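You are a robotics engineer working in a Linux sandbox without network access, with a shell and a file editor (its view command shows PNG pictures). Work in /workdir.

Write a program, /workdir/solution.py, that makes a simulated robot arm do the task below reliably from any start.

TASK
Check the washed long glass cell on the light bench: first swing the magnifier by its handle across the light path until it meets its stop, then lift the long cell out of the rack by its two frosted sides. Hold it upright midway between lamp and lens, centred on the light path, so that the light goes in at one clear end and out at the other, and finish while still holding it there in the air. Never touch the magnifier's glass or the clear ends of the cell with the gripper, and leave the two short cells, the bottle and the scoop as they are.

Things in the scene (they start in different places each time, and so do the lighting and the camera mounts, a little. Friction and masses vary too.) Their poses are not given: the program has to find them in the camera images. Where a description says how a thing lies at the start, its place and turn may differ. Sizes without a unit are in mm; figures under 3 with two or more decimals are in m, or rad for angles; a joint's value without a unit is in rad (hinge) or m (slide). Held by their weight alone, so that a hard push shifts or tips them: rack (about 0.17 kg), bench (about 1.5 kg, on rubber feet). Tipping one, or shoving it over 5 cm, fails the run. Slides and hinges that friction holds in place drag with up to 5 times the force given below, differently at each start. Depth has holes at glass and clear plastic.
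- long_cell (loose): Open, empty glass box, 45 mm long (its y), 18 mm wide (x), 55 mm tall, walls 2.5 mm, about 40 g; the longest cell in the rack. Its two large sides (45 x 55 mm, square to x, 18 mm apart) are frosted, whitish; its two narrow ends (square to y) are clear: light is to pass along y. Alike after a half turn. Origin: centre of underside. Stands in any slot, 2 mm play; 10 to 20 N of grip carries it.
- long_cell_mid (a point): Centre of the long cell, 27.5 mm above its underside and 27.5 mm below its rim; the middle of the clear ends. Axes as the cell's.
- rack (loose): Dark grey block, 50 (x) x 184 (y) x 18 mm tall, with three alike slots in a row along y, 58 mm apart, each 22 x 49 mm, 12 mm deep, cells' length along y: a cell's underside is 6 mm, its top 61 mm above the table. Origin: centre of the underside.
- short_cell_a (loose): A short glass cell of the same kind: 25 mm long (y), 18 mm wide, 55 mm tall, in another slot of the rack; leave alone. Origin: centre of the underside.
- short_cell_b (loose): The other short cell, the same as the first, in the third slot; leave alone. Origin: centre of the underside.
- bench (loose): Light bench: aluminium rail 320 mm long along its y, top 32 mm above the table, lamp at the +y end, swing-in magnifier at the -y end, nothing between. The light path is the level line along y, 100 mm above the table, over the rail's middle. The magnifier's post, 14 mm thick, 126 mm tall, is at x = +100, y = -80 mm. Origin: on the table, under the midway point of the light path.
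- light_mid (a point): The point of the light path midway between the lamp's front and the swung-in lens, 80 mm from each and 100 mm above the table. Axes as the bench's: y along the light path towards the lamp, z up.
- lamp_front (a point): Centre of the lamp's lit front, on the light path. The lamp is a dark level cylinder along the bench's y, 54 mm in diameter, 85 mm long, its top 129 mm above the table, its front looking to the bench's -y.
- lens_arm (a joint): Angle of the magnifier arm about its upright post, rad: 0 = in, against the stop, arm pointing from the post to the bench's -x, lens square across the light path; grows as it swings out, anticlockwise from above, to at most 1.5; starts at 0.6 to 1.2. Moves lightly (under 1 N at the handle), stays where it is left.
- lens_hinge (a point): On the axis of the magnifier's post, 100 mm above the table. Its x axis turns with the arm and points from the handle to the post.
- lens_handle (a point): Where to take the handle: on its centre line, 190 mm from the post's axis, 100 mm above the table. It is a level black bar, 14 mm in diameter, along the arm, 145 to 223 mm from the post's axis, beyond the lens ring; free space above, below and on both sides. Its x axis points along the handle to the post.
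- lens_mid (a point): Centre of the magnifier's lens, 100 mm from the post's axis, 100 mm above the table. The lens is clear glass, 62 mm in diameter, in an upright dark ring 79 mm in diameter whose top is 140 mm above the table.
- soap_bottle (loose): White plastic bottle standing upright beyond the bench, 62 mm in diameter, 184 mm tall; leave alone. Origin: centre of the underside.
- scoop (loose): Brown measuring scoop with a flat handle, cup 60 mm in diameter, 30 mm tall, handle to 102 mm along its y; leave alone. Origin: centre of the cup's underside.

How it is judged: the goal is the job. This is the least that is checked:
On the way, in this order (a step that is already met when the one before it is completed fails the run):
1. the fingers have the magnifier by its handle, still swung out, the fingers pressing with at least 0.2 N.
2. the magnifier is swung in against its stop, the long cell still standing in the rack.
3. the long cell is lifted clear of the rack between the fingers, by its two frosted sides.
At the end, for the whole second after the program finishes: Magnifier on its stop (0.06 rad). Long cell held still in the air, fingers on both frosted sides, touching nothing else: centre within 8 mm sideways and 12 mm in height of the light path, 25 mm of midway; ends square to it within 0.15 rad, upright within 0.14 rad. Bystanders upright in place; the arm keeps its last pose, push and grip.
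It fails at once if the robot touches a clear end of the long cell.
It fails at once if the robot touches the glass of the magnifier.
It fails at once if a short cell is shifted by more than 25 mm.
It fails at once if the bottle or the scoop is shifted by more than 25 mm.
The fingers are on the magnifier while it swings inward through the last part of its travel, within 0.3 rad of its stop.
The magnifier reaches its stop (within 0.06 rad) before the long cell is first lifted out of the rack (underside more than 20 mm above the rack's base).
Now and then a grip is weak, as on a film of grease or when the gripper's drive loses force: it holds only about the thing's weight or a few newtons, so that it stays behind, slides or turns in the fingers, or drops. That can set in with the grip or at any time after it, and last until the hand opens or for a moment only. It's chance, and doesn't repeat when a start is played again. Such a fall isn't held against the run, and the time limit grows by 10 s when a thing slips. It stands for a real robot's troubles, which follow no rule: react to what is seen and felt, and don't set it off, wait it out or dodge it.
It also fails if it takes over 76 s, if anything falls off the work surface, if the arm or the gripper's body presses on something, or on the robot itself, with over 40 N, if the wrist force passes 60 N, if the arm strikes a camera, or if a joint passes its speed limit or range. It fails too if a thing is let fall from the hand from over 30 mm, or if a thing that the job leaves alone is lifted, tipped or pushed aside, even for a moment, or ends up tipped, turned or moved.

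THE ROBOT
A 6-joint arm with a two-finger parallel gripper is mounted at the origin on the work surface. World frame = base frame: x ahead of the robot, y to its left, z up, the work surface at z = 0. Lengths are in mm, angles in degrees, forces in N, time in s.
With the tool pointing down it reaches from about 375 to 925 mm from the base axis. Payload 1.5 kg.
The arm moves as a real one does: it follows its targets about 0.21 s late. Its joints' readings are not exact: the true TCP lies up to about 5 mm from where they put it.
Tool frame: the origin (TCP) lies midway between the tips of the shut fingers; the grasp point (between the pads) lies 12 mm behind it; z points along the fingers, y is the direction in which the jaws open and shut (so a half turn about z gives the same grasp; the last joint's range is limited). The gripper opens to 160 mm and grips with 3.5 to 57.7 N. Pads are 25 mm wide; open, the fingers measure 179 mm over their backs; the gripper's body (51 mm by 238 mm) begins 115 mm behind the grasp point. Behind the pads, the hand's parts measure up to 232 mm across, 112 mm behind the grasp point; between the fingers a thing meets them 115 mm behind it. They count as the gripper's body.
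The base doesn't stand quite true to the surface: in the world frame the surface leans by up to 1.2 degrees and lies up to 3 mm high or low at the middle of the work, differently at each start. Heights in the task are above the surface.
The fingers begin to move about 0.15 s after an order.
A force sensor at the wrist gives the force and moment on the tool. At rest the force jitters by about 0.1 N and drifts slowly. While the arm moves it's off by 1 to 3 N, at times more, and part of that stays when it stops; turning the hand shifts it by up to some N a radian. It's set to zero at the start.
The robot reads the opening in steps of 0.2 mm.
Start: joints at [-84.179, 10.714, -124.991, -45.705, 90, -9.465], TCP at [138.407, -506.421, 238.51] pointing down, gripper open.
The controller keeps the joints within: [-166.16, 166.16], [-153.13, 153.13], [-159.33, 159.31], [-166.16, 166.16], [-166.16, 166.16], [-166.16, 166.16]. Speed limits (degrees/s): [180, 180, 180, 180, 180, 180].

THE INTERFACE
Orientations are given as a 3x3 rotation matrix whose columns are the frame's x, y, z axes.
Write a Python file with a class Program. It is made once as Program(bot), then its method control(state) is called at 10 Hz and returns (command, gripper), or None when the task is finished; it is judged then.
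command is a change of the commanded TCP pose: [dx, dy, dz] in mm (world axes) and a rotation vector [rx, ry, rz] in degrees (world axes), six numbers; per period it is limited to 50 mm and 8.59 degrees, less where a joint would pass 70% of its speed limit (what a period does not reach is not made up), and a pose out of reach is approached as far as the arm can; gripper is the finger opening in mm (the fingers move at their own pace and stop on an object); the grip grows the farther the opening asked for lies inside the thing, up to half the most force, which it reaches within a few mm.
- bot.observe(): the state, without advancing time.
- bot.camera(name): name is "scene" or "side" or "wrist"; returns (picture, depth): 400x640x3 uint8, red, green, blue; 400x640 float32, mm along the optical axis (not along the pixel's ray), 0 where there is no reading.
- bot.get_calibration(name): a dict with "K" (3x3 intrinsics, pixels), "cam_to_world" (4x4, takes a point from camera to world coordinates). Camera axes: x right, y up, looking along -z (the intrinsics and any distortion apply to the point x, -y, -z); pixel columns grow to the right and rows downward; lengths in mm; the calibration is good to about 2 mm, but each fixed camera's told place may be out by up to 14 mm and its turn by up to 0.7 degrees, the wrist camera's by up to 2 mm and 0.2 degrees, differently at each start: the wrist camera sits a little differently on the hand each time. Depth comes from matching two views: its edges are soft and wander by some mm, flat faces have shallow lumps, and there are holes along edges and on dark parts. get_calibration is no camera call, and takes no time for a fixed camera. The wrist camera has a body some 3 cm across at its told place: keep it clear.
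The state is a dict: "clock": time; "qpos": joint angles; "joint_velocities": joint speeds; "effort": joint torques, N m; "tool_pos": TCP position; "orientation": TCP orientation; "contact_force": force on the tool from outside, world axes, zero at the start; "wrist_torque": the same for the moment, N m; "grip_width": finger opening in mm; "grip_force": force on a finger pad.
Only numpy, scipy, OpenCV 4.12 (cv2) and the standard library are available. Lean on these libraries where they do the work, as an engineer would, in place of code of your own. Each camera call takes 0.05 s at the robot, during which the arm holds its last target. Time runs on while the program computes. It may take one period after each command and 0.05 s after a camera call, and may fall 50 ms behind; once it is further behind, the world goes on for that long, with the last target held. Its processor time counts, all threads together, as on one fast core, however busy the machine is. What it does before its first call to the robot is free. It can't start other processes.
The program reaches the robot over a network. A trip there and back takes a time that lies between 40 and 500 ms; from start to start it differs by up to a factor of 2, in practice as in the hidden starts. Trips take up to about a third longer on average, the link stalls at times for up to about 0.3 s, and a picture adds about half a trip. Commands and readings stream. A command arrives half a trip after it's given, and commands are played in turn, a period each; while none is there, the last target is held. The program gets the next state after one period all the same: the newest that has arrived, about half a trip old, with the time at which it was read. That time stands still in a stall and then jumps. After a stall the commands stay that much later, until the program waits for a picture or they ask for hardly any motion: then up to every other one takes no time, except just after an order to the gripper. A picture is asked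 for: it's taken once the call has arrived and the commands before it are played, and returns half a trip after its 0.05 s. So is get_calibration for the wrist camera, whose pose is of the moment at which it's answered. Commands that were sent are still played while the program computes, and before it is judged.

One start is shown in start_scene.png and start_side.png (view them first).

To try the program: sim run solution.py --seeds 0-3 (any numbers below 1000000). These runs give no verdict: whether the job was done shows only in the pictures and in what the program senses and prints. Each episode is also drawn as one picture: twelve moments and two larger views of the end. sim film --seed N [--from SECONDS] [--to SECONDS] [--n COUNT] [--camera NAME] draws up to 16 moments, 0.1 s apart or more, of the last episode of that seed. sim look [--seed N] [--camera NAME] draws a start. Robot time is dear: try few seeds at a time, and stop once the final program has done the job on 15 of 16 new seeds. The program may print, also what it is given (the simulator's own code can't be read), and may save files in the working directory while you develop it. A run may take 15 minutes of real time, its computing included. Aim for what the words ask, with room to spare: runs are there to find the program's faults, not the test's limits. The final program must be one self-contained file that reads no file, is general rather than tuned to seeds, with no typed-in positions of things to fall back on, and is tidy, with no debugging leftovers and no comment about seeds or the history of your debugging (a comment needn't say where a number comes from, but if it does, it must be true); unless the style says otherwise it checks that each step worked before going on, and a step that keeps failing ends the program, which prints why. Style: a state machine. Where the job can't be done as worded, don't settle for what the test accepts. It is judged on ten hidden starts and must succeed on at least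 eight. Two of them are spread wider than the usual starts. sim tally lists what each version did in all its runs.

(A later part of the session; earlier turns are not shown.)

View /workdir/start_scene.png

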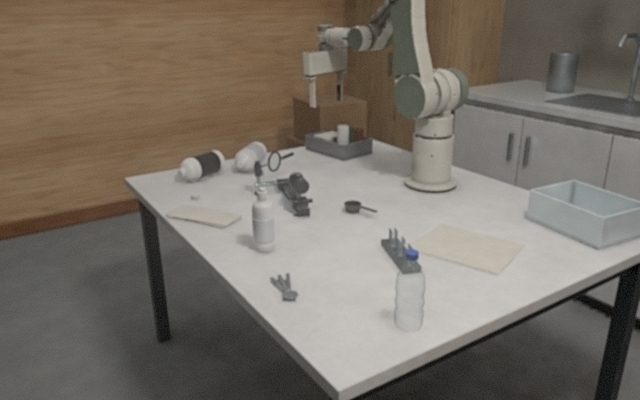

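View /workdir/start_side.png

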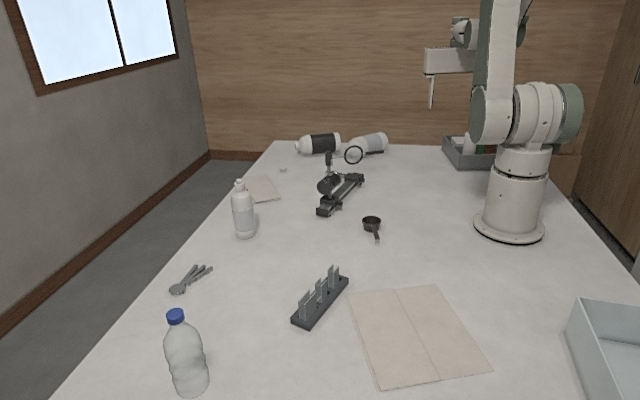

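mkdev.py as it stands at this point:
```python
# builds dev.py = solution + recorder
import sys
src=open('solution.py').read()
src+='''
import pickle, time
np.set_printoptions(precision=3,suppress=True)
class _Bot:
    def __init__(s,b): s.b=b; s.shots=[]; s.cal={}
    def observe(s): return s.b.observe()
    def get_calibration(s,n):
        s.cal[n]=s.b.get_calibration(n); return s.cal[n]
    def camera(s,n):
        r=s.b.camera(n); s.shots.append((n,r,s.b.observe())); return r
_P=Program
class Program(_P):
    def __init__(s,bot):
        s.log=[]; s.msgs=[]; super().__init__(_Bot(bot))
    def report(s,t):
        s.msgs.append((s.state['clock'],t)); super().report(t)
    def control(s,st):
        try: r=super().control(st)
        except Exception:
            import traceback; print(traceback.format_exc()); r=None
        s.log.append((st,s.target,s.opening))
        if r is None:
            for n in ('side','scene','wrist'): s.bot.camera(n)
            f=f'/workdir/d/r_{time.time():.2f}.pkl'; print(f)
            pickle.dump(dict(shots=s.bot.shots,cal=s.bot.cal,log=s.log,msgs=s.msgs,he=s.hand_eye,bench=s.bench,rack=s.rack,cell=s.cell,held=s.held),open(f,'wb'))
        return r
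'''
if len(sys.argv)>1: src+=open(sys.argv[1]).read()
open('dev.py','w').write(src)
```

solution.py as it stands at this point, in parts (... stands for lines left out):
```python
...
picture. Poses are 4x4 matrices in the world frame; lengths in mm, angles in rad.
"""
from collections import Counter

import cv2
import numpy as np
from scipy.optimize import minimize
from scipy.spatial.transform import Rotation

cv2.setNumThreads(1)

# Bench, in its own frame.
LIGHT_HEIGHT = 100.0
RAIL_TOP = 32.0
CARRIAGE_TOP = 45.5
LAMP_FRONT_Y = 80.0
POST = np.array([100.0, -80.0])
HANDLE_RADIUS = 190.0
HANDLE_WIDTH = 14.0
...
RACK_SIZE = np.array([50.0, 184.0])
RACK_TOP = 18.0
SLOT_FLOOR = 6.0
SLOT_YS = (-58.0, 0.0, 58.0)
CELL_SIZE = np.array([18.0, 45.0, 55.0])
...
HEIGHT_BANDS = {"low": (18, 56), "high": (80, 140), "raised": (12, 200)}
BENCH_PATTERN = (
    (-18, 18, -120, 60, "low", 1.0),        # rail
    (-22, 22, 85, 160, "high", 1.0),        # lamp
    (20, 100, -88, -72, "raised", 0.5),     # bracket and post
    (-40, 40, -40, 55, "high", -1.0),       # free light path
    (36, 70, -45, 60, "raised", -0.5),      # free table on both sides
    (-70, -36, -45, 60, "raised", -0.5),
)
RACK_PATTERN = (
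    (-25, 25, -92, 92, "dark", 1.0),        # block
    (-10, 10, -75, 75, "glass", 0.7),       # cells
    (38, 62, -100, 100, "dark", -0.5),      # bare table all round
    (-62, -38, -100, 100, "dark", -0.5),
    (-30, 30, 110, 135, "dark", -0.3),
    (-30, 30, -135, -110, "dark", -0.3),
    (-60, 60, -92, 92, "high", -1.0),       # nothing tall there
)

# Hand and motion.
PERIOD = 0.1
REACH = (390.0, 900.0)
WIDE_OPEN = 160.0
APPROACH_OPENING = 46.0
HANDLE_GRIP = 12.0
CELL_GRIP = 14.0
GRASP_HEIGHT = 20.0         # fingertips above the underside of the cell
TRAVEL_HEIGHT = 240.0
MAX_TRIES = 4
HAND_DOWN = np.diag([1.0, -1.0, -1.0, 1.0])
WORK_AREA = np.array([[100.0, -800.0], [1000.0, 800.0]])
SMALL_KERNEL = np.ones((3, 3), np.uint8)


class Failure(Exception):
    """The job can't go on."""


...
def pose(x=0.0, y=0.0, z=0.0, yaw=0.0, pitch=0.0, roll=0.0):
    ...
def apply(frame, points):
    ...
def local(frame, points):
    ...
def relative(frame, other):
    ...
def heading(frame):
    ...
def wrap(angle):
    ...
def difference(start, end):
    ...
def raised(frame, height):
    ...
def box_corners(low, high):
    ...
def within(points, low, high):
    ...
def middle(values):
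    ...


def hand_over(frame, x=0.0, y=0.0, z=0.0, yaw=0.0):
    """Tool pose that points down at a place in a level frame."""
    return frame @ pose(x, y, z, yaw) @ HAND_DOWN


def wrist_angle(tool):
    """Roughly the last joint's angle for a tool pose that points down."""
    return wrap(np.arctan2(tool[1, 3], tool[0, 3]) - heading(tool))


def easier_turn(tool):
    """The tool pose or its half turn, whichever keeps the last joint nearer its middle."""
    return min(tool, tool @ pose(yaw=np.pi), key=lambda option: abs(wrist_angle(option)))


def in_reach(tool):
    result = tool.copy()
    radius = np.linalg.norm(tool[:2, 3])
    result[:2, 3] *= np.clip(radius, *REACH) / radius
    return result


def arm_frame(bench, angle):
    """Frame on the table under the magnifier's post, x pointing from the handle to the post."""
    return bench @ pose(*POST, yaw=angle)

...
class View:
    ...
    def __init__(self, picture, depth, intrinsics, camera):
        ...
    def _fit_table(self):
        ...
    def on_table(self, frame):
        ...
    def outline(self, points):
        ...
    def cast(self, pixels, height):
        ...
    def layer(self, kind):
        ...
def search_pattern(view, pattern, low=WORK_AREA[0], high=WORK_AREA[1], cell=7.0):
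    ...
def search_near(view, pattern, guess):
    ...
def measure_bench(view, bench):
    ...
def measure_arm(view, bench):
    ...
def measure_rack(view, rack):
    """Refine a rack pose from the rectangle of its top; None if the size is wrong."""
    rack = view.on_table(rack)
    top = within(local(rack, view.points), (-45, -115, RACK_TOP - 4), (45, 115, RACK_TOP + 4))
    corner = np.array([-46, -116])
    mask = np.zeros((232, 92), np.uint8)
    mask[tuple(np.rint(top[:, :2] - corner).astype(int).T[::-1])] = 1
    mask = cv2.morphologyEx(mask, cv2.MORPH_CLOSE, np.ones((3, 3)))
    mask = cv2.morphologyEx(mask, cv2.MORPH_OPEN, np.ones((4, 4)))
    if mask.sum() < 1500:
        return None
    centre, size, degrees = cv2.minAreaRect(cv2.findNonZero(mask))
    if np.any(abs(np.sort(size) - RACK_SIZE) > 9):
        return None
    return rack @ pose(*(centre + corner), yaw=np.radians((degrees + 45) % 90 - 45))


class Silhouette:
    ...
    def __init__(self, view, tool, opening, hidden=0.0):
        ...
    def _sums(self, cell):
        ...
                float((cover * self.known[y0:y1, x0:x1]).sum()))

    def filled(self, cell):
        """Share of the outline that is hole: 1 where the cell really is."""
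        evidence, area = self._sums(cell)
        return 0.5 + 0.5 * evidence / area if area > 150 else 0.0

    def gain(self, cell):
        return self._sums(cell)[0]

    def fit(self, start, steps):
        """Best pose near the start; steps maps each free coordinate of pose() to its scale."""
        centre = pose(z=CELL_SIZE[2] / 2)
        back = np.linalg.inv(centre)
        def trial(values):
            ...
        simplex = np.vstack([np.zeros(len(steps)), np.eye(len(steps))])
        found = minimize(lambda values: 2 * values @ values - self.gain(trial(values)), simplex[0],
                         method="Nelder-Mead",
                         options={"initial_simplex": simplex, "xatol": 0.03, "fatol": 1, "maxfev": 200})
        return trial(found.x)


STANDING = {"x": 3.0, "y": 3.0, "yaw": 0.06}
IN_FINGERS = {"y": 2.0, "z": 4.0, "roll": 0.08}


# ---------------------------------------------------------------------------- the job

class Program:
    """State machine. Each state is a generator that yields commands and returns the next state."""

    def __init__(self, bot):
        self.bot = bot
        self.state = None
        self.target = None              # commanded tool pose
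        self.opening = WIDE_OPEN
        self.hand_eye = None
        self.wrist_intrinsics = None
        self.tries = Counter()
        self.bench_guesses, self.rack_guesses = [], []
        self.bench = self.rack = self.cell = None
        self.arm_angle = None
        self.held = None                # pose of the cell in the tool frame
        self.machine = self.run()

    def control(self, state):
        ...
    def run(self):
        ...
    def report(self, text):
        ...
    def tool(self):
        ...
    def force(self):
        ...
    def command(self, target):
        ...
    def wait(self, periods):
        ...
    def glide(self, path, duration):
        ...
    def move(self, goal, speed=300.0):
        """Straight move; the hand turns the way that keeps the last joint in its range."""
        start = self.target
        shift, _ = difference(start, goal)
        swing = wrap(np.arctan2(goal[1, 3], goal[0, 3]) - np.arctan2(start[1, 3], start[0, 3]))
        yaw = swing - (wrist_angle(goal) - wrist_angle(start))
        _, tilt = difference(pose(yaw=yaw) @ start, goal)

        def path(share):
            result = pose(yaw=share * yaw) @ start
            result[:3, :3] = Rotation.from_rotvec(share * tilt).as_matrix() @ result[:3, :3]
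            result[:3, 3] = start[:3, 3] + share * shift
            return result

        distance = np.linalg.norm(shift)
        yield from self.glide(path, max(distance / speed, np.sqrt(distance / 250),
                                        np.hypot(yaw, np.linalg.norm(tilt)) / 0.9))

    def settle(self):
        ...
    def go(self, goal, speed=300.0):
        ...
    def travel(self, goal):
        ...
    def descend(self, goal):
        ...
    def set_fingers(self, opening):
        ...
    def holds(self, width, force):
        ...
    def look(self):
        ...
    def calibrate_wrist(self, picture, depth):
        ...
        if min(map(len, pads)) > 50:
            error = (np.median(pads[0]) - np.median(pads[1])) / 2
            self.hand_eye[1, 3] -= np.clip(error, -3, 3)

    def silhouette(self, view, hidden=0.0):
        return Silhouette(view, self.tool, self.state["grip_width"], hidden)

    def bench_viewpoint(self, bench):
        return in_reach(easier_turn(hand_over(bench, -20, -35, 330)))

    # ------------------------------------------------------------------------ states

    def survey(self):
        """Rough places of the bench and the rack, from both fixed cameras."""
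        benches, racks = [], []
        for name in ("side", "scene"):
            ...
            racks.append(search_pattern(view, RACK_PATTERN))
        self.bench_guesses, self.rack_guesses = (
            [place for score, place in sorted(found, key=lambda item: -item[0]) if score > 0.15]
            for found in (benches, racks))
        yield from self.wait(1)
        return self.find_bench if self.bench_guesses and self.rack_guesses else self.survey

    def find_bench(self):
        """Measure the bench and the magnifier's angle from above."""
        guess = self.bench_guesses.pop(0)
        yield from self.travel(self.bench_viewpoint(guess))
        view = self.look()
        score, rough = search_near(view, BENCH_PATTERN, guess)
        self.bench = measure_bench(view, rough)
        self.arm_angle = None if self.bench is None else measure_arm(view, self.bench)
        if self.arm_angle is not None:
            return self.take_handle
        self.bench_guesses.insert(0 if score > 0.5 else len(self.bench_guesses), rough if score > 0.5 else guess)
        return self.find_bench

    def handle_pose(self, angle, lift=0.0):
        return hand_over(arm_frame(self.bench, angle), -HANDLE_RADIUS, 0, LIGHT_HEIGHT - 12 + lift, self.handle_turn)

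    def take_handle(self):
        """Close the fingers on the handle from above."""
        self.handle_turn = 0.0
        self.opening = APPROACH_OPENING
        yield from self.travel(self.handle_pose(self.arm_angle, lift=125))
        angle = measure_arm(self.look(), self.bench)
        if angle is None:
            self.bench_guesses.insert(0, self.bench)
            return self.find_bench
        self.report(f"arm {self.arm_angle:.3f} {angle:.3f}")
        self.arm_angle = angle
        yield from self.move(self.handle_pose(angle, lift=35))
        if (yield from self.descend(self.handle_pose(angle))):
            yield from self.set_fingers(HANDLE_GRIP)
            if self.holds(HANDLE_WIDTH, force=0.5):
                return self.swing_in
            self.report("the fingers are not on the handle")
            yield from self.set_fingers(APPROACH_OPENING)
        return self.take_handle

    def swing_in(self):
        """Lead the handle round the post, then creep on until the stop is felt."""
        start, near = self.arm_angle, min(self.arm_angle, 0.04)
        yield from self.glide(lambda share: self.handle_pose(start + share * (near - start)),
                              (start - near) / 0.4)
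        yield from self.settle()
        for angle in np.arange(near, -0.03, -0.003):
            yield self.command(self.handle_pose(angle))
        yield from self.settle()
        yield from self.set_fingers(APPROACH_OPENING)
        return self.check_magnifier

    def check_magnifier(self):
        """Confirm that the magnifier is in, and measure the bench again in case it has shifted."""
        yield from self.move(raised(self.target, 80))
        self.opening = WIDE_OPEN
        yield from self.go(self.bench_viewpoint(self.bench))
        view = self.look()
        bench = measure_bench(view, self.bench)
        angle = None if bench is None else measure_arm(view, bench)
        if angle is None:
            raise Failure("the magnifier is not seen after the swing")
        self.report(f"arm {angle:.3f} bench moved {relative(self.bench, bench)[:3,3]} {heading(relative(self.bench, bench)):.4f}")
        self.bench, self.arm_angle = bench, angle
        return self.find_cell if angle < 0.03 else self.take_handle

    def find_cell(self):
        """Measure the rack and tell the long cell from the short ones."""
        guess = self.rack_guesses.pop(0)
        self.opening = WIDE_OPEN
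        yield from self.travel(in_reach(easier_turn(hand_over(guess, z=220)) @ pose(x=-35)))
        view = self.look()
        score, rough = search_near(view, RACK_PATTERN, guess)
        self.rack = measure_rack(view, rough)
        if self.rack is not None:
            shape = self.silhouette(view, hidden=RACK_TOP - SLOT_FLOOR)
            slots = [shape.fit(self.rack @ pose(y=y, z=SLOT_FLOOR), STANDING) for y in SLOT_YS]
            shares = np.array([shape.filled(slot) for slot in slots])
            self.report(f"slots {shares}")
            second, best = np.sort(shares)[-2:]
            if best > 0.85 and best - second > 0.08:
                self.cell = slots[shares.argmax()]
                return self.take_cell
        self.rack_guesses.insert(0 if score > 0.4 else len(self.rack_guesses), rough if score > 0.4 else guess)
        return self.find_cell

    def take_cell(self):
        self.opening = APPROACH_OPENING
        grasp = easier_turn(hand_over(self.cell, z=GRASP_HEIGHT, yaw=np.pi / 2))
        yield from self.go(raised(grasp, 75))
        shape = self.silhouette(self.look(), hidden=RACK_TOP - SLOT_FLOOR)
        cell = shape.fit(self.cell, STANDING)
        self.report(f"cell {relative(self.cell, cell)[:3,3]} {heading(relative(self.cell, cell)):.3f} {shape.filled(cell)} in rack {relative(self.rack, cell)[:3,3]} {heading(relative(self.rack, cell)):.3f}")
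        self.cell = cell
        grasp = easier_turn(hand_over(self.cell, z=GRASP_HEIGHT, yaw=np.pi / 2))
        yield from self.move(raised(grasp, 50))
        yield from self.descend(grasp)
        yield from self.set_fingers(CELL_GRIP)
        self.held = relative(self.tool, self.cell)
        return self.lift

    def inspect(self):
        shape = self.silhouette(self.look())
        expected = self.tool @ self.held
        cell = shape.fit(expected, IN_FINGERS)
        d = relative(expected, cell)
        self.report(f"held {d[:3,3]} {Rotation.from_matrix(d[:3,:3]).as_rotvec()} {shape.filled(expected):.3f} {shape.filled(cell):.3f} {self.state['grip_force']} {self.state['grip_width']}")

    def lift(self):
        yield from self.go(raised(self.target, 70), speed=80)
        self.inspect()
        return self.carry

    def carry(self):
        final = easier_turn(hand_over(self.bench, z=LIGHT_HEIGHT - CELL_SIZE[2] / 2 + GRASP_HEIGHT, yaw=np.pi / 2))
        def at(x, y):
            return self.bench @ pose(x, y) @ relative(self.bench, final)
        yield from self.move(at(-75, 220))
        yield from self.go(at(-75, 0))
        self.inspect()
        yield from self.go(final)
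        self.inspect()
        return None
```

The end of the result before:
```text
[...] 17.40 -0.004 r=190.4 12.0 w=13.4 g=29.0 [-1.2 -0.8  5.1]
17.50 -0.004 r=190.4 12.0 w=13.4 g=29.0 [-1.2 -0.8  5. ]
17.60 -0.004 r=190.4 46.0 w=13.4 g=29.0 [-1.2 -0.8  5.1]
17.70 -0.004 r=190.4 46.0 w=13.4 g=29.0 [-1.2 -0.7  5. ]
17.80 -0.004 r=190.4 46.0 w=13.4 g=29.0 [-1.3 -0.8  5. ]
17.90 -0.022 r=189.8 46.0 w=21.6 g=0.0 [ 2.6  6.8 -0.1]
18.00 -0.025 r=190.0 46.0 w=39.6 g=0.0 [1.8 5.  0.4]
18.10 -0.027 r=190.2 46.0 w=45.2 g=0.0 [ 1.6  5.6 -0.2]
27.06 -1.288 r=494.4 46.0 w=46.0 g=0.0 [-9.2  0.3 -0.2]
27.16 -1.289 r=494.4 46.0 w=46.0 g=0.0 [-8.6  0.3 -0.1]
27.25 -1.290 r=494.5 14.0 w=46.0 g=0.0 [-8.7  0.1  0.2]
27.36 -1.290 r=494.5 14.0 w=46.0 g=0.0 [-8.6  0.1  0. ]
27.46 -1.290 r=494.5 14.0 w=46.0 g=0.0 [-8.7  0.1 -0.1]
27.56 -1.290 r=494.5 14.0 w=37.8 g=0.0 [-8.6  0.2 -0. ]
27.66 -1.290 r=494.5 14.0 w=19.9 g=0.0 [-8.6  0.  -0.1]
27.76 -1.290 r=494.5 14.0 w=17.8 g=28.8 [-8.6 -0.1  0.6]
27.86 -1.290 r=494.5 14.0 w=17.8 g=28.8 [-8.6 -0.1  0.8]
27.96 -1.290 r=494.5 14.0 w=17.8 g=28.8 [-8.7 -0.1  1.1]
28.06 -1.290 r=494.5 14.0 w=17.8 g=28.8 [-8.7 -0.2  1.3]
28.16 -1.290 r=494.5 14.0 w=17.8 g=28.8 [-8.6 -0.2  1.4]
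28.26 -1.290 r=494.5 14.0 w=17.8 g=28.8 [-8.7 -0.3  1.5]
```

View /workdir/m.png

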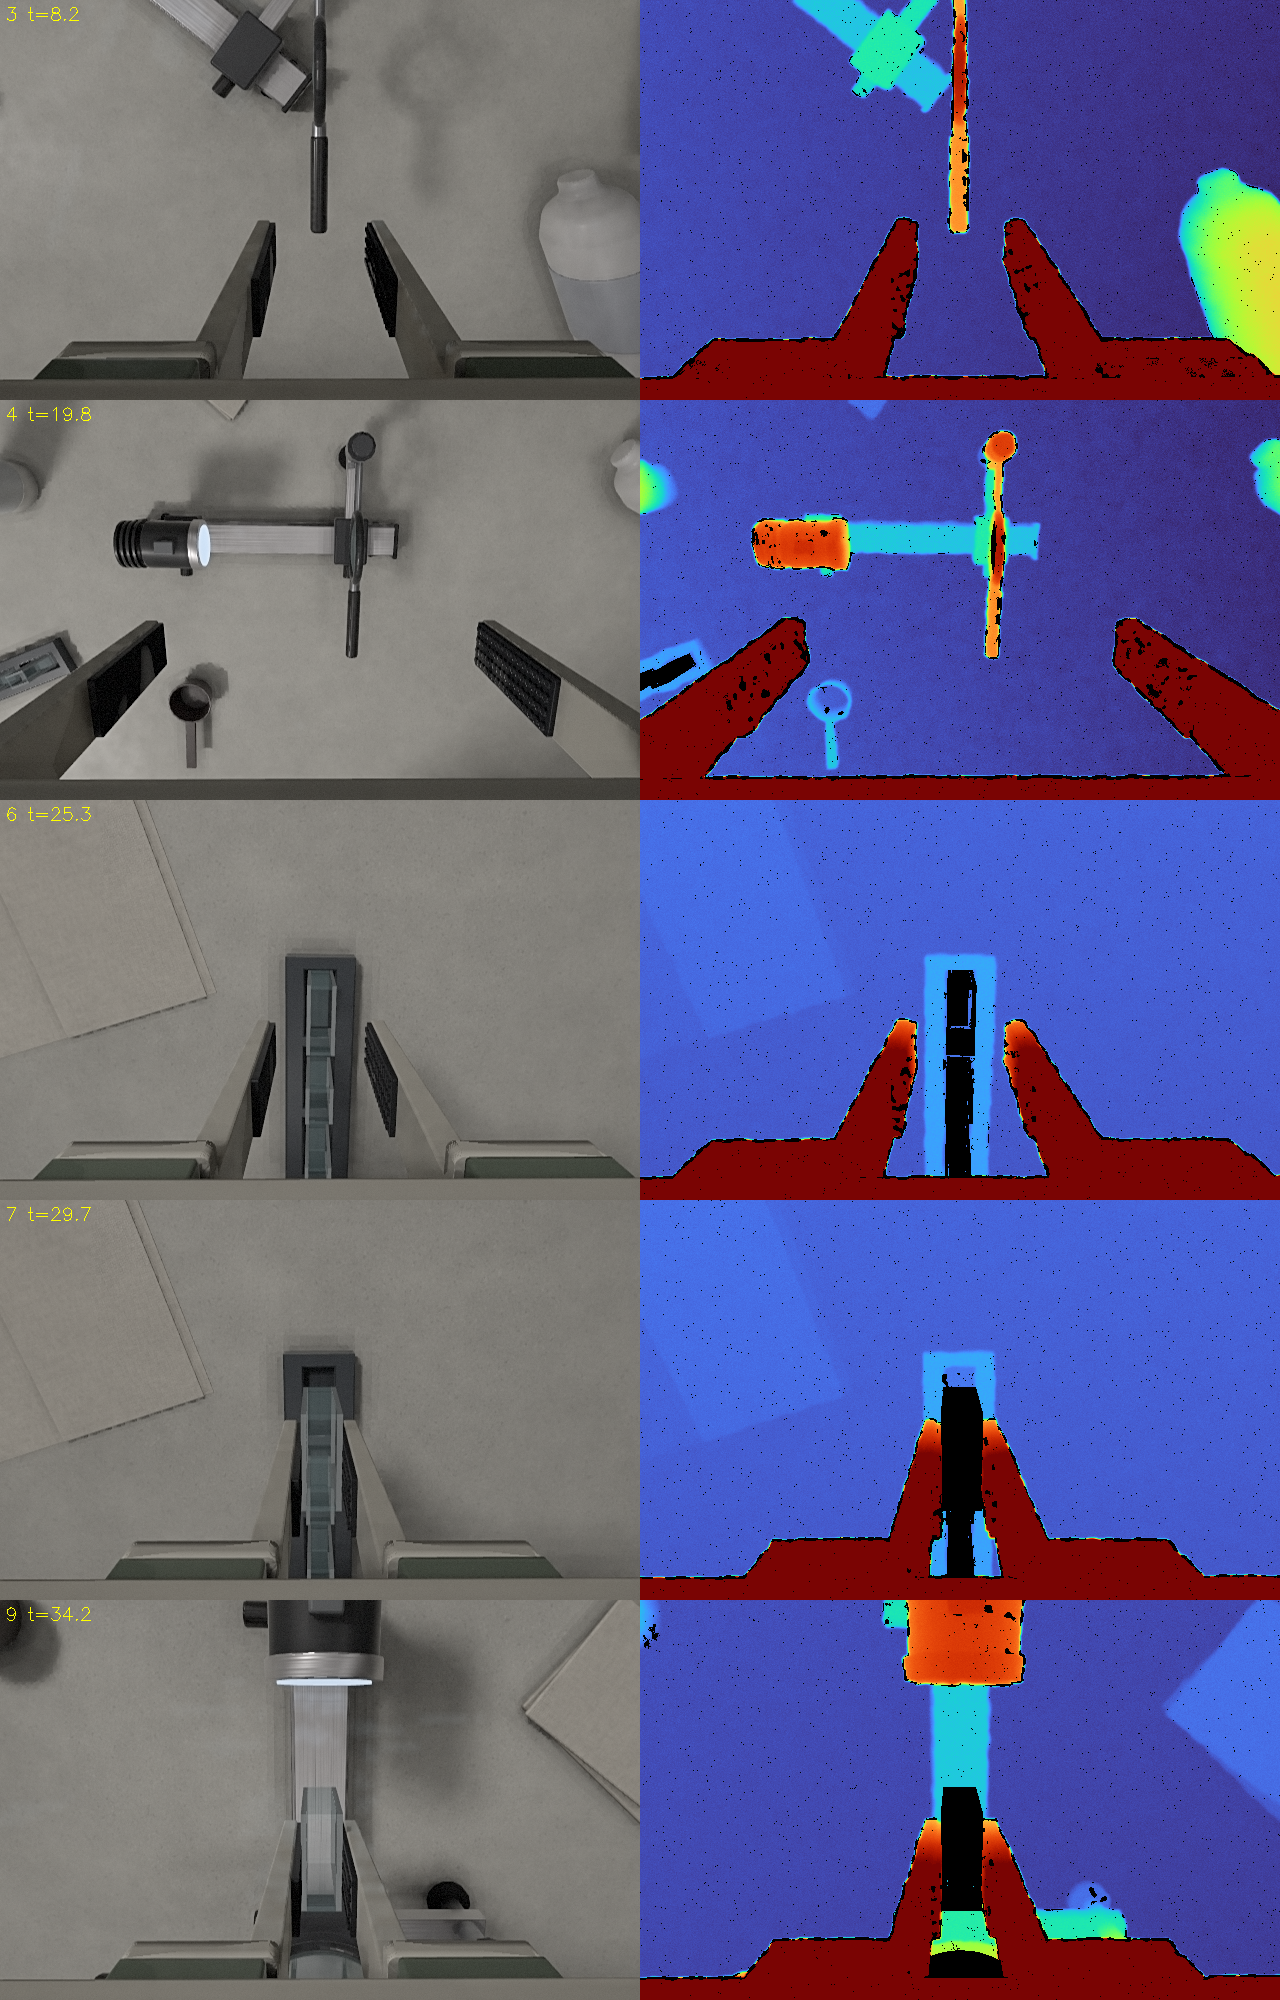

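```bash
cd /workdir; python3 - <<'E'
s=open('solution.py').read()
def rep(a,b):
    global s
    assert s.count(a)==1,a
    s=s.replace(a,b)
rep("from scipy.spatial.transform","from scipy.spatial import cKDTree\nfrom scipy.spatial.transform")
rep("REACH = (390.0, 900.0)\n","REACH = (390.0, 900.0)\nSHOULDER_OFFSET = 87.0      # sideways offset of the tool from the plane of the arm\nWRIST_RANGE = np.radians(150)\n")
rep("TRAVEL_HEIGHT = 240.0\n","TRAVEL_HEIGHT = 240.0\nCARRY_HEIGHT = LIGHT_HEIGHT - CELL_SIZE[2] / 2 + GRASP_HEIGHT\nFIRM_GRIP = 8.0             # N\nSTOP_FORCE = 2.2            # N\n")
rep('''    """Roughly the last joint's angle for a tool pose that points down."""
    return wrap(np.arctan2(tool[1, 3], tool[0, 3]) - heading(tool))
''','''    """Roughly the last joint's angle for a tool pose that points down."""
    return wrap(base_angle(tool) - heading(tool))
''')
rep('''def wrist_angle(tool):''','''def base_angle(tool):
    x, y = tool[:2, 3]
    return np.arctan2(y, x) - np.arcsin(SHOULDER_OFFSET / np.hypot(x, y))


def wrist_angle(tool):''')
rep('''        swing = wrap(np.arctan2(goal[1, 3], goal[0, 3]) - np.arctan2(start[1, 3], start[0, 3]))
        yaw = swing - (wrist_angle(goal) - wrist_angle(start))
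''','''        yaw = wrap(base_angle(goal) - base_angle(start)) - (wrist_angle(goal) - wrist_angle(start))
''')
rep('''def in_reach(tool):
    result = tool.copy()
    radius = np.linalg.norm(tool[:2, 3])
    result[:2, 3] *= np.clip(radius, *REACH) / radius
    return result
''','''def nearer_turn(tool, present):
    """The tool pose or its half turn, whichever needs less turning and is in the joint's range."""
    return min(tool, tool @ pose(yaw=np.pi), key=lambda option: (
        abs(wrist_angle(option)) > WRIST_RANGE, abs(wrist_angle(option) - wrist_angle(present))))


def viewpoint(frame, height, y=0.0):
    """Tool pose within reach from which the wrist camera has a good view of a place."""
    tool = easier_turn(hand_over(frame, y=y, z=height)) @ pose(x=-25)
    radius = np.linalg.norm(tool[:2, 3])
    tool[:2, 3] *= np.clip(radius, *REACH) / radius
    return tool
''')
rep('''    bench_viewpoint''' if False else '''    def bench_viewpoint(self, bench):
        return in_reach(easier_turn(hand_over(bench, -20, -35, 330)))

''','''    def note_obstacles(self, name, view):
        """Remember the raised things in a wrist picture, in its table's frame."""
        points = view.points[::3]
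        points = points[local(self.tool, points)[:, 2] > 45]
        self.obstacles[name] = points[local(view.table, points)[:, 2] > 10]

    def measure_held(self, view):
        """Pose of the cell in the tool frame, or None if it isn't seen in the fingers."""
        shape = self.silhouette(view)
        starts = [self.tool @ self.held @ pose(z=-slide) for slide in (0, 12, 24)]
        cell = max((shape.fit(start, IN_FINGERS) for start in starts), key=shape.gain)
        return relative(self.tool, cell) if shape.filled(cell) > 0.85 else None

''')
rep('''Remember the raised things in a wrist picture, in its table's frame.''','''Remember the things that stand on the table in a wrist picture.''')
rep('''        self.held = None                # pose of the cell in the tool frame
''','''        self.handle_turn = 0.0
        self.obstacles = {}
        self.held = None                # pose of the cell in the tool frame
        self.route = []                 # places on the table that the cell has yet to pass over
        self.lost_at = None
''')
rep("top = within(local(rack, view.points), (-45, -115, RACK_TOP - 4), (45, 115, RACK_TOP + 4))\n    corner = np.array([-46, -116])\n    mask = np.zeros((232, 92), np.uint8)",
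    "top = within(local(rack, view.points), (-50, -120, RACK_TOP - 4), (50, 120, RACK_TOP + 4))\n    corner = np.array([-51, -121])\n    mask = np.zeros((242, 102), np.uint8)")
rep('''STANDING = {"x": 3.0, "y": 3.0, "yaw": 0.06}
IN_FINGERS = {"y": 2.0, "z": 4.0, "roll": 0.08}

''','''def find_standing_cell(view, shape, near, bench):
    """The long cell standing upright on the table or the rail near a place, or None."""
    count, labels, stats, _ = cv2.connectedComponentsWithStats(view.holes * (shape.known > 0))
    best, best_overlap = None, 0.88
    for label in range(1, count):
        area = stats[label, cv2.CC_STAT_AREA]
        if not 400 < area < 10000:
            continue
        for support in (0.0, RAIL_TOP):
            x, y, _ = view.cast(labels == label, support + CELL_SIZE[2] / 2).mean(axis=0)
            place = view.table @ pose(x, y, support)
            on_rail = abs(relative(bench, place)[0, 3]) < 22
            if np.linalg.norm(place[:2, 3] - near[:2, 3]) > 250 or (support and not on_rail):
                continue
            start = max((place @ pose(yaw=yaw) for yaw in np.arange(0, np.pi, 0.2)), key=shape.gain)
            cell = shape.fit(start, STANDING)
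            overlap = shape.overlap(cell, area)
            if overlap > best_overlap:
                best, best_overlap = cell, overlap
    return best


def plan_route(start, bench, obstacles):
    """Places from beside the cell's stand round the lamp to the light path, or None.

    Of the routes that keep clear of everything tall, the shortest is taken.
    """
    heights = local(bench, obstacles)[:, 2]
    anything, tall = cKDTree(obstacles[:, :2]), cKDTree(obstacles[heights > 50, :2])
    routes = []
    for aside in (start @ pose(x=step) for step in (-75, 75)):
        if anything.query(aside[:2, 3])[0] < 36:
            continue
        for side in (-80, 80):
            for corners in ([(side, 0)], [(side, 215), (side, 0)]):
                route = [aside] + [bench @ pose(*corner) for corner in corners] + [bench]
                stops = np.array([place[:2, 3] for place in route])
                line = np.vstack([np.linspace(a, b, 40) for a, b in zip(stops, stops[1:])])
                radius = np.linalg.norm(line, axis=1)
                if tall.query(line)[0].min() > 42 and REACH[0] < radius.min() and radius.max() < REACH[1]:
                    routes.append((np.linalg.norm(np.diff(stops, axis=0), axis=1).sum(), route))
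    return min(routes, key=lambda item: item[0])[1] if routes else None

''')
rep('''    def gain(self, cell):
''','''    def overlap(self, cell, hole_area):
        """Intersection over union of the outline and a hole of the given area."""
        evidence, area = self._sums(cell)
        common = (evidence + area) / 2
        return common / (area + hole_area - common)

    def gain(self, cell):
''')
rep('''# Hand and motion.''','''# Free coordinates of the cell, with their scales, when its outline is fitted.
STANDING = {"x": 3.0, "y": 3.0, "yaw": 0.06}
SIDEWAYS = {"x": 3.0}
IN_FINGERS = {"y": 2.0, "z": 4.0, "roll": 0.08}

# Hand and motion.''')
a=s.index('    def find_bench(self)')
s=s[:a]+'''    def find_bench(self):
        """Measure the bench and the magnifier's angle from above."""
        guess = self.bench_guesses.pop(0)
        self.opening = WIDE_OPEN
        yield from self.travel(viewpoint(guess, 330, y=-35))
        view = self.look()
        score, rough = search_near(view, BENCH_PATTERN, guess)
        self.bench = measure_bench(view, rough)
        self.arm_angle = None if self.bench is None else measure_arm(view, self.bench)
        if self.arm_angle is not None:
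            return self.take_handle
        self.bench_guesses = [rough] + self.bench_guesses if score > 0.6 else self.bench_guesses + [guess]
        return self.find_bench

    def handle_pose(self, angle, lift=0.0):
        return hand_over(arm_frame(self.bench, angle), -HANDLE_RADIUS, 0, LIGHT_HEIGHT - 12 + lift,
                         self.handle_turn)

    def take_handle(self):
        """Close the fingers on the handle from above."""
        self.handle_turn = 0.0
        if max(abs(wrist_angle(self.handle_pose(angle))) for angle in (0, self.arm_angle)) > WRIST_RANGE:
            self.handle_turn = np.pi
        self.opening = APPROACH_OPENING
        yield from self.travel(self.handle_pose(self.arm_angle, lift=125))
        self.arm_angle = measure_arm(self.look(), self.bench)
        if self.arm_angle is None:
            self.bench_guesses.insert(0, self.bench)
            return self.find_bench
        yield from self.move(self.handle_pose(self.arm_angle, lift=35))
        if (yield from self.descend(self.handle_pose(self.arm_angle))):
            yield from self.set_fingers(HANDLE_GRIP)
            if self.holds(HANDLE_WIDTH, force=1.0):
                return self.swing_in
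            self.report("the fingers have no hold on the handle")
            yield from self.set_fingers(APPROACH_OPENING)
        return self.take_handle

    def swing_in(self):
        """Lead the handle round the post, then creep on until the stop is felt."""
        start, near = self.arm_angle, min(self.arm_angle, 0.03)
        rest = self.force
        for command in self.glide(lambda share: self.handle_pose(start + share * (near - start)),
                                  (start - near) / 0.4):
            yield command
            if np.linalg.norm(self.force - rest) > 30:
                raise Failure("the magnifier is blocked")
        yield from self.settle()
        outward = -self.bench[:3, 1]
        drag = self.force @ outward
        for angle in np.arange(near, -0.035, -0.003):
            yield self.command(self.handle_pose(angle))
            if angle < 0.005 and self.force @ outward - drag > STOP_FORCE:
                break
        yield from self.wait(3)
        self.report(f"force on the stop {self.force @ outward - drag:.1f} N")
        yield from self.set_fingers(APPROACH_OPENING)
        return self.check_magnifier

    def check_magnifier(self):
        """Confirm that the magnifier is in, and measure the bench again in case it has shifted."""
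        yield from self.move(raised(self.target, 80))
        self.opening = WIDE_OPEN
        yield from self.go(viewpoint(self.bench, 330, y=-35))
        view = self.look()
        bench = measure_bench(view, self.bench)
        angle = None if bench is None else measure_arm(view, bench)
        if angle is None:
            return self.check_magnifier
        self.report(f"magnifier at {angle:.3f} rad")
        self.bench, self.arm_angle = bench, angle
        self.note_obstacles("bench", view)
        return self.find_cell if angle < 0.025 else self.take_handle

    def cell_in_rack(self, view):
        """The long cell in one of the slots, told from the short ones by its outline, or None."""
        shape = self.silhouette(view, hidden=RACK_TOP - SLOT_FLOOR)
        cells = [shape.fit(self.rack @ pose(y=y, z=SLOT_FLOOR), STANDING) for y in SLOT_YS]
        shares = [shape.filled(cell) for cell in cells]
        second, best = np.sort(shares)[-2:]
        return cells[np.argmax(shares)] if best > 0.9 and best - second > 0.1 else None

    def find_cell(self):
        """Measure the rack and the long cell in it."""
        guess = self.rack_guesses.pop(0)
        self.opening = WIDE_OPEN
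        yield from self.travel(viewpoint(guess, 220))
        view = self.look()
        score, rough = search_near(view, RACK_PATTERN, guess)
        self.rack = measure_rack(view, rough)
        self.cell = None if self.rack is None else self.cell_in_rack(view)
        if self.cell is not None:
            self.note_obstacles("rack", view)
            return self.take_cell
        self.rack_guesses = [rough] + self.rack_guesses if score > 0.6 else self.rack_guesses + [guess]
        return self.find_cell

    def over_rack(self, frame, margin=0.0):
        return np.all(abs(relative(self.rack, frame)[:2, 3]) < RACK_SIZE / 2 + margin)

    def grasp_pose(self):
        return easier_turn(hand_over(self.cell, z=GRASP_HEIGHT, yaw=np.pi / 2))

    def take_cell(self):
        """Line the fingers up with the frosted sides and close them."""
        self.opening = APPROACH_OPENING
        self.lost_at = self.cell
        above = raised(self.grasp_pose(), 75)
        if self.target[2, 3] > TRAVEL_HEIGHT - 30:
            yield from self.move(raised(above, max(170 - above[2, 3], 0)))
        yield from self.go(above)
        racked = self.over_rack(self.cell)
        shape = self.silhouette(self.look(), hidden=RACK_TOP - SLOT_FLOOR if racked else 0)
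        self.cell = shape.fit(self.cell, SIDEWAYS if racked else STANDING)
        if shape.filled(self.cell) < 0.85:
            return self.find_lost_cell
        yield from self.move(raised(self.grasp_pose(), 48))
        if not (yield from self.descend(self.grasp_pose())):
            return self.find_lost_cell
        yield from self.set_fingers(CELL_GRIP)
        if self.holds(CELL_SIZE[0], FIRM_GRIP):
            self.held = relative(self.tool, self.cell)
            return self.lift_cell
        self.report("the grip on the cell is not firm")
        yield from self.set_fingers(APPROACH_OPENING)
        return self.take_cell

    def guarded(self, motion):
        """Play a motion with the cell in the hand; returns False as soon as the cell is gone."""
        for command in motion:
            yield command
            if self.state["grip_width"] < CELL_SIZE[0] - 2:
                self.report("the cell has slipped out of the fingers")
                self.lost_at = self.tool @ self.held
                return False
        return True

    def light_pose(self):
        """Tool pose that puts the middle of the held cell on the middle of the light path."""
        cell = self.bench @ pose(z=LIGHT_HEIGHT - CELL_SIZE[2] / 2)
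        tool = nearer_turn(hand_over(cell, yaw=np.pi / 2), self.target)
        offset = apply(self.held, (0, 0, CELL_SIZE[2] / 2))
        return self.bench @ pose(z=LIGHT_HEIGHT) @ np.linalg.inv(cell) @ tool @ pose(*-offset)

    def lift_cell(self):
        """Lift the cell straight up and, from the rack, on to the free table beside it."""
        self.route = []
        up = raised(self.target, CARRY_HEIGHT - relative(self.bench, self.target)[2, 3])
        if not (yield from self.guarded(self.move(up, speed=80))):
            return self.find_lost_cell
        obstacles = np.vstack(list(self.obstacles.values()))
        stand = self.cell @ pose(z=-relative(self.bench, self.cell)[2, 3])
        self.route = plan_route(stand, self.bench, obstacles, self.over_rack(stand))
        if self.route:
            aside = self.route.pop(0)
            if not (yield from self.guarded(self.go(aside @ relative(stand, up)))):
                return self.find_lost_cell
            return self.check_grip
        return self.carry

    def grip_is_sound(self, view):
        """Whether the cell still sits as it was taken; notes how it sits now."""
        held = self.measure_held(view)
        if held is None:
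            return False
        slide, turn = (np.linalg.norm(part) for part in difference(self.held, held))
        self.report(f"cell has moved {slide:.1f} mm and {turn:.2f} rad in a grip of "
                    f"{self.state['grip_force']:.0f} N")
        sound = slide < 6 and turn < 0.06 and self.holds(CELL_SIZE[0], FIRM_GRIP)
        if not sound:
            self.held = held
        return sound

    def check_grip(self):
        yield from self.wait(0)
        return self.carry if self.grip_is_sound(self.look()) else self.set_down

    def carry(self):
        """Bring the cell to the light path: round the lamp, or over it if there is no way round."""
        goal = self.light_pose()
        if self.route is None:
            stops = [raised(self.target, 100), raised(goal, 100)]
        else:
            stops = [place @ relative(self.bench, goal) for place in self.route]
        for stop in stops:
            if not (yield from self.guarded(self.move(stop))):
                return self.find_lost_cell
        return self.hold

    def hold(self):
        """Come to rest on the light path and check the cell's place against the rail below it."""
        if not (yield from self.guarded(self.go(self.light_pose()))):
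            return self.find_lost_cell
        view = self.look()
        if not self.grip_is_sound(view):
            return self.set_down
        self.bench = view.on_table(self.bench)
        rail = within(local(self.bench, view.points), (-40, -55, RAIL_TOP - 4), (40, 60, RAIL_TOP + 4))
        rail = rail[local(self.tool, apply(self.bench, rail))[:, 0] > 25]
        if len(rail) < 100:
            raise Failure("the rail is not seen under the cell")
        self.bench = self.bench @ pose(x=middle(rail[:, 0]))
        error = local(self.bench, apply(self.tool @ self.held, (0, 0, CELL_SIZE[2] / 2))) - (0, 0, LIGHT_HEIGHT)
        self.report(f"cell off the light path's middle by {np.round(error, 1)} mm")
        return None if np.all(abs(error) < (2.5, 8, 4)) else self.hold

    def set_down(self):
        """Stand a badly held cell on the table or the rail below, to take it anew."""
        cell = self.lost_at = self.tool @ self.held
        if not self.holds(CELL_SIZE[0], force=-1):
            return self.find_lost_cell
        seen = relative(self.bench, cell)
        on_rail = np.linalg.norm(relative(self.bench, self.tool)[:2, 3]) < 20
        self.cell = self.bench @ pose(*seen[:2, 3], RAIL_TOP if on_rail else 0, heading(seen))
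        goal = self.cell @ np.linalg.inv(self.held)
        yield from self.move(raised(goal, 8), speed=120)
        yield from self.settle()
        rest = self.force[2]
        for _ in range(14):
            if self.force[2] - rest > 1.5:
                break
            yield self.command(raised(self.target, -0.8))
        yield from self.set_fingers(APPROACH_OPENING)
        yield from self.move(raised(self.target, 60))
        return self.take_cell

    def find_lost_cell(self):
        """Look for the cell around the place where it was last known to be."""
        yield from self.move(raised(self.target, max(170 - self.target[2, 3], 0)))
        self.opening = WIDE_OPEN
        near_rack = self.over_rack(self.lost_at, margin=40)
        place = self.rack if near_rack else self.bench @ pose(*relative(self.bench, self.lost_at)[:2, 3])
        again = self.tries["find_lost_cell"] - 1
        yield from self.go(viewpoint(place, 220, y=(0, 50, -50, 0)[again]))
        view = self.look()
        self.cell = self.cell_in_rack(view) if near_rack else None
        if self.cell is None:
            self.cell = find_standing_cell(view, self.silhouette(view), self.lost_at, self.bench)
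        return self.find_lost_cell if self.cell is None else self.take_cell
'''
a=s.index('def plan_route');b=s.index('# ---------------------------------------------------------------------------- the job')
s=s[:a]+'''def plan_route(stand, bench, obstacles, racked):
    """Places on the table that lead from the cell's stand round the lamp, or None.

    A route from the rack begins beside it. The shortest that clears all tall things is taken.
    """
    heights = local(bench, obstacles)[:, 2]
    anything, tall = cKDTree(obstacles[:, :2]), cKDTree(obstacles[heights > 50, :2])
    starts = [stand @ pose(x=step) for step in (-75, 75)] if racked else [stand]
    ways = [[]] + [corners for side in (-80, 80) for corners in ([(side, 0)], [(side, 215), (side, 0)])]
    routes = []
    for start in starts:
        if racked and anything.query(start[:2, 3])[0] < 36:
            continue
        for corners in ways:
            route = [start] + [bench @ pose(*corner) for corner in corners]
            stops = np.array([place[:2, 3] for place in route + [bench]])
            line = np.vstack([np.linspace(a, b, 40) for a, b in zip(stops, stops[1:])])
            radius = np.linalg.norm(line, axis=1)
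            if tall.query(line)[0].min() > 42 and REACH[0] < radius.min() and radius.max() < REACH[1]:
                routes.append((np.linalg.norm(np.diff(stops, axis=0), axis=1).sum(), route))
    return min(routes, key=lambda item: item[0])[1] if routes else None


'''+s[b:]
rep('''        if self.route:
            aside = self.route.pop(0)
            if not (yield from self.guarded(self.go(aside @ relative(stand, up)))):
                return self.find_lost_cell
            return self.check_grip
        return self.carry
''','''        if self.route is None:
            return self.carry
        if not (yield from self.guarded(self.go(self.route.pop(0) @ relative(stand, up)))):
            return self.find_lost_cell
        return self.carry if self.grip_is_sound(self.look()) else self.set_down
''')
rep('''    def check_grip(self):
        yield from self.wait(0)
        return self.carry if self.grip_is_sound(self.look()) else self.set_down

''','')
rep('''        cell = self.bench @ pose(z=LIGHT_HEIGHT - CELL_SIZE[2] / 2)
        tool = nearer_turn(hand_over(cell, yaw=np.pi / 2), self.target)
        offset = apply(self.held, (0, 0, CELL_SIZE[2] / 2))
        return self.bench @ pose(z=LIGHT_HEIGHT) @ np.linalg.inv(cell) @ tool @ pose(*-offset)
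''','''        tool = nearer_turn(hand_over(self.bench, z=LIGHT_HEIGHT, yaw=np.pi / 2), self.target)
        return tool @ pose(*-self.held_centre())

    def held_centre(self):
        """Centre of the cell in the tool frame; the fingers centre it between them."""
        return apply(self.held, (0, 0, CELL_SIZE[2] / 2)) * (1, 0, 1)
''')
rep("apply(self.tool @ self.held, (0, 0, CELL_SIZE[2] / 2))","apply(self.tool, self.held_centre())")
rep("        self.route = []\n        up =","        up =")
open('solution.py','w').write(s)
E
python3 mkdev.py; sim run dev.py --seeds 2-7
```

```text
seed 2: ran (36.26 s, 2.0 s of it while the program computed)
  peaks (forces smoothed over 0.04 s; joint_speed as a share of its limit): {'wrist_N': 8.07, 'joint_speed': 0.55}
  printed:
      0.0 s  survey
      1.8 s  find_bench
      6.2 s  take_handle
     11.4 s  swing_in
     16.2 s  force on the stop 5.7 N
     16.8 s  check_magnifier
     19.4 s  magnifier at 0.005 rad
     19.4 s  find_cell
     22.2 s  take_cell
     28.1 s  lift_cell
     30.4 s  cell has moved 3.9 mm and 0.02 rad in a grip of 29 N
     30.4 s  carry
     32.6 s  hold
     34.2 s  cell has moved 2.3 mm and 0.02 rad in a grip of 29 N
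     34.2 s  cell off the light path's middle by [-0.9  0.3 -1.5] mm
     34.2 s  done: the long cell is held in the light path
    /workdir/d/r_1799223598.14.pkl
seed 3: ran (35.38 s, 2.03 s of it while the program computed)
  peaks (forces smoothed over 0.04 s; joint_speed as a share of its limit): {'wrist_N': 7.95, 'joint_speed': 0.53}
  printed:
      0.0 s  survey
      1.8 s  find_bench
      6.0 s  take_handle
     11.4 s  swing_in
     16.9 s  force on the stop 3.0 N
     17.6 s  check_magnifier
     20.1 s  magnifier at -0.001 rad
     20.1 s  find_cell
     22.6 s  take_cell
     28.5 s  lift_cell
     30.7 s  cell has moved 3.6 mm and 0.02 rad in a grip of 29 N
     30.7 s  carry
     32.0 s  hold
     33.4 s  cell has moved 3.9 mm and 0.02 rad in a grip of 29 N
     33.4 s  cell off the light path's middle by [ 1.8 -0.2  0.2] mm
     33.4 s  done: the long cell is held in the light path
    /workdir/d/r_1799223598.67.pkl
seed 4: ran (33.27 s, 2.02 s of it while the program computed)
  peaks (forces smoothed over 0.04 s; joint_speed as a share of its limit): {'wrist_N': 8.2, 'joint_speed': 0.53}
  printed:
      0.0 s  survey
      1.8 s  find_bench
      6.0 s  take_handle
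     10.8 s  swing_in
     15.6 s  force on the stop 6.3 N
     16.2 s  check_magnifier
     18.6 s  magnifier at -0.000 rad
     18.6 s  find_cell
     21.0 s  take_cell
     26.9 s  lift_cell
     27.8 s  carry
     29.8 s  hold
     31.3 s  cell has moved 1.8 mm and 0.00 rad in a grip of 10 N
     31.3 s  cell off the light path's middle by [ 1.3 -0.1 -0.3] mm
     31.3 s  done: the long cell is held in the light path
    /workdir/d/r_1799223595.89.pkl
seed 5: ran (36.28 s, 2.1 s of it while the program computed)
  peaks (forces smoothed over 0.04 s; joint_speed as a share of its limit): {'wrist_N': 8.92, 'joint_speed': 0.5}
  printed:
      0.0 s  survey
      1.8 s  find_bench
      6.0 s  take_handle
     11.0 s  swing_in
     16.6 s  force on the stop 2.5 N
     17.2 s  check_magnifier
     19.6 s  magnifier at -0.002 rad
     19.6 s  find_cell
     21.9 s  take_cell
     27.8 s  lift_cell
     30.1 s  cell has moved 0.3 mm and 0.01 rad in a grip of 29 N
     30.1 s  carry
     32.2 s  hold
     33.5 s  cell has moved 0.4 mm and 0.01 rad in a grip of 29 N
     33.5 s  cell off the light path's middle by [ 2.7  0.1 -0.4] mm
     33.5 s  hold
     34.4 s  cell has moved 0.3 mm and 0.01 rad in a grip of 29 N
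     34.4 s  cell off the light path's middle by [0.1 0.  0.1] mm
     34.4 s  done: the long cell is held in the light path
    /workdir/d/r_1799223599.09.pkl
seed 6: ran (32.12 s, 1.91 s of it while the program computed)
  peaks (forces smoothed over 0.04 s; joint_speed as a share of its limit): {'wrist_N': 8.18, 'joint_speed': 0.55}
  printed:
      0.0 s  survey
      1.7 s  find_bench
      6.2 s  take_handle
     10.7 s  swing_in
     14.9 s  force on the stop 4.3 N
     15.4 s  check_magnifier
     17.8 s  magnifier at 0.001 rad
     17.8 s  find_cell
     20.0 s  take_cell
     25.9 s  lift_cell
     26.8 s  carry
     28.7 s  hold
     30.2 s  cell has moved 1.7 mm and 0.01 rad in a grip of 29 N
     30.2 s  cell off the light path's middle by [ 0.6 -0.1  0.1] mm
     30.2 s  done: the long cell is held in the light path
    /workdir/d/r_1799223617.03.pkl
seed 7: ran (36.18 s, 2.02 s of it while the program computed)
  peaks (forces smoothed over 0.04 s; joint_speed as a share of its limit): {'wrist_N': 12.04, 'joint_speed': 0.55}
  printed:
      0.0 s  survey
      1.8 s  find_bench
      6.1 s  take_handle
     11.3 s  swing_in
     16.3 s  force on the stop 2.9 N
     16.9 s  check_magnifier
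     21.0 s  magnifier at 0.001 rad
     21.0 s  find_cell
     23.3 s  take_cell
     29.2 s  lift_cell
     31.5 s  cell has moved 2.1 mm and 0.00 rad in a grip of 29 N
     31.5 s  carry
     32.7 s  hold
     34.1 s  cell has moved 2.1 mm and 0.00 rad in a grip of 29 N
     34.1 s  cell off the light path's middle by [-0.4 -0.  -1.3] mm
     34.1 s  done: the long cell is held in the light path
    /workdir/d/r_1799223620.96.pkl
seed 2 drawn, picture: /workdir/pics/film_14_2.png
seed 3 drawn, picture: /workdir/pics/film_14_3.png
seed 4 drawn, picture: /workdir/pics/film_14_4.png
seed 5 drawn, picture: /workdir/pics/film_14_5.png
seed 6 drawn, picture: /workdir/pics/film_14_6.png
seed 7 drawn, picture: /workdir/pics/film_14_7.png
6 run
```

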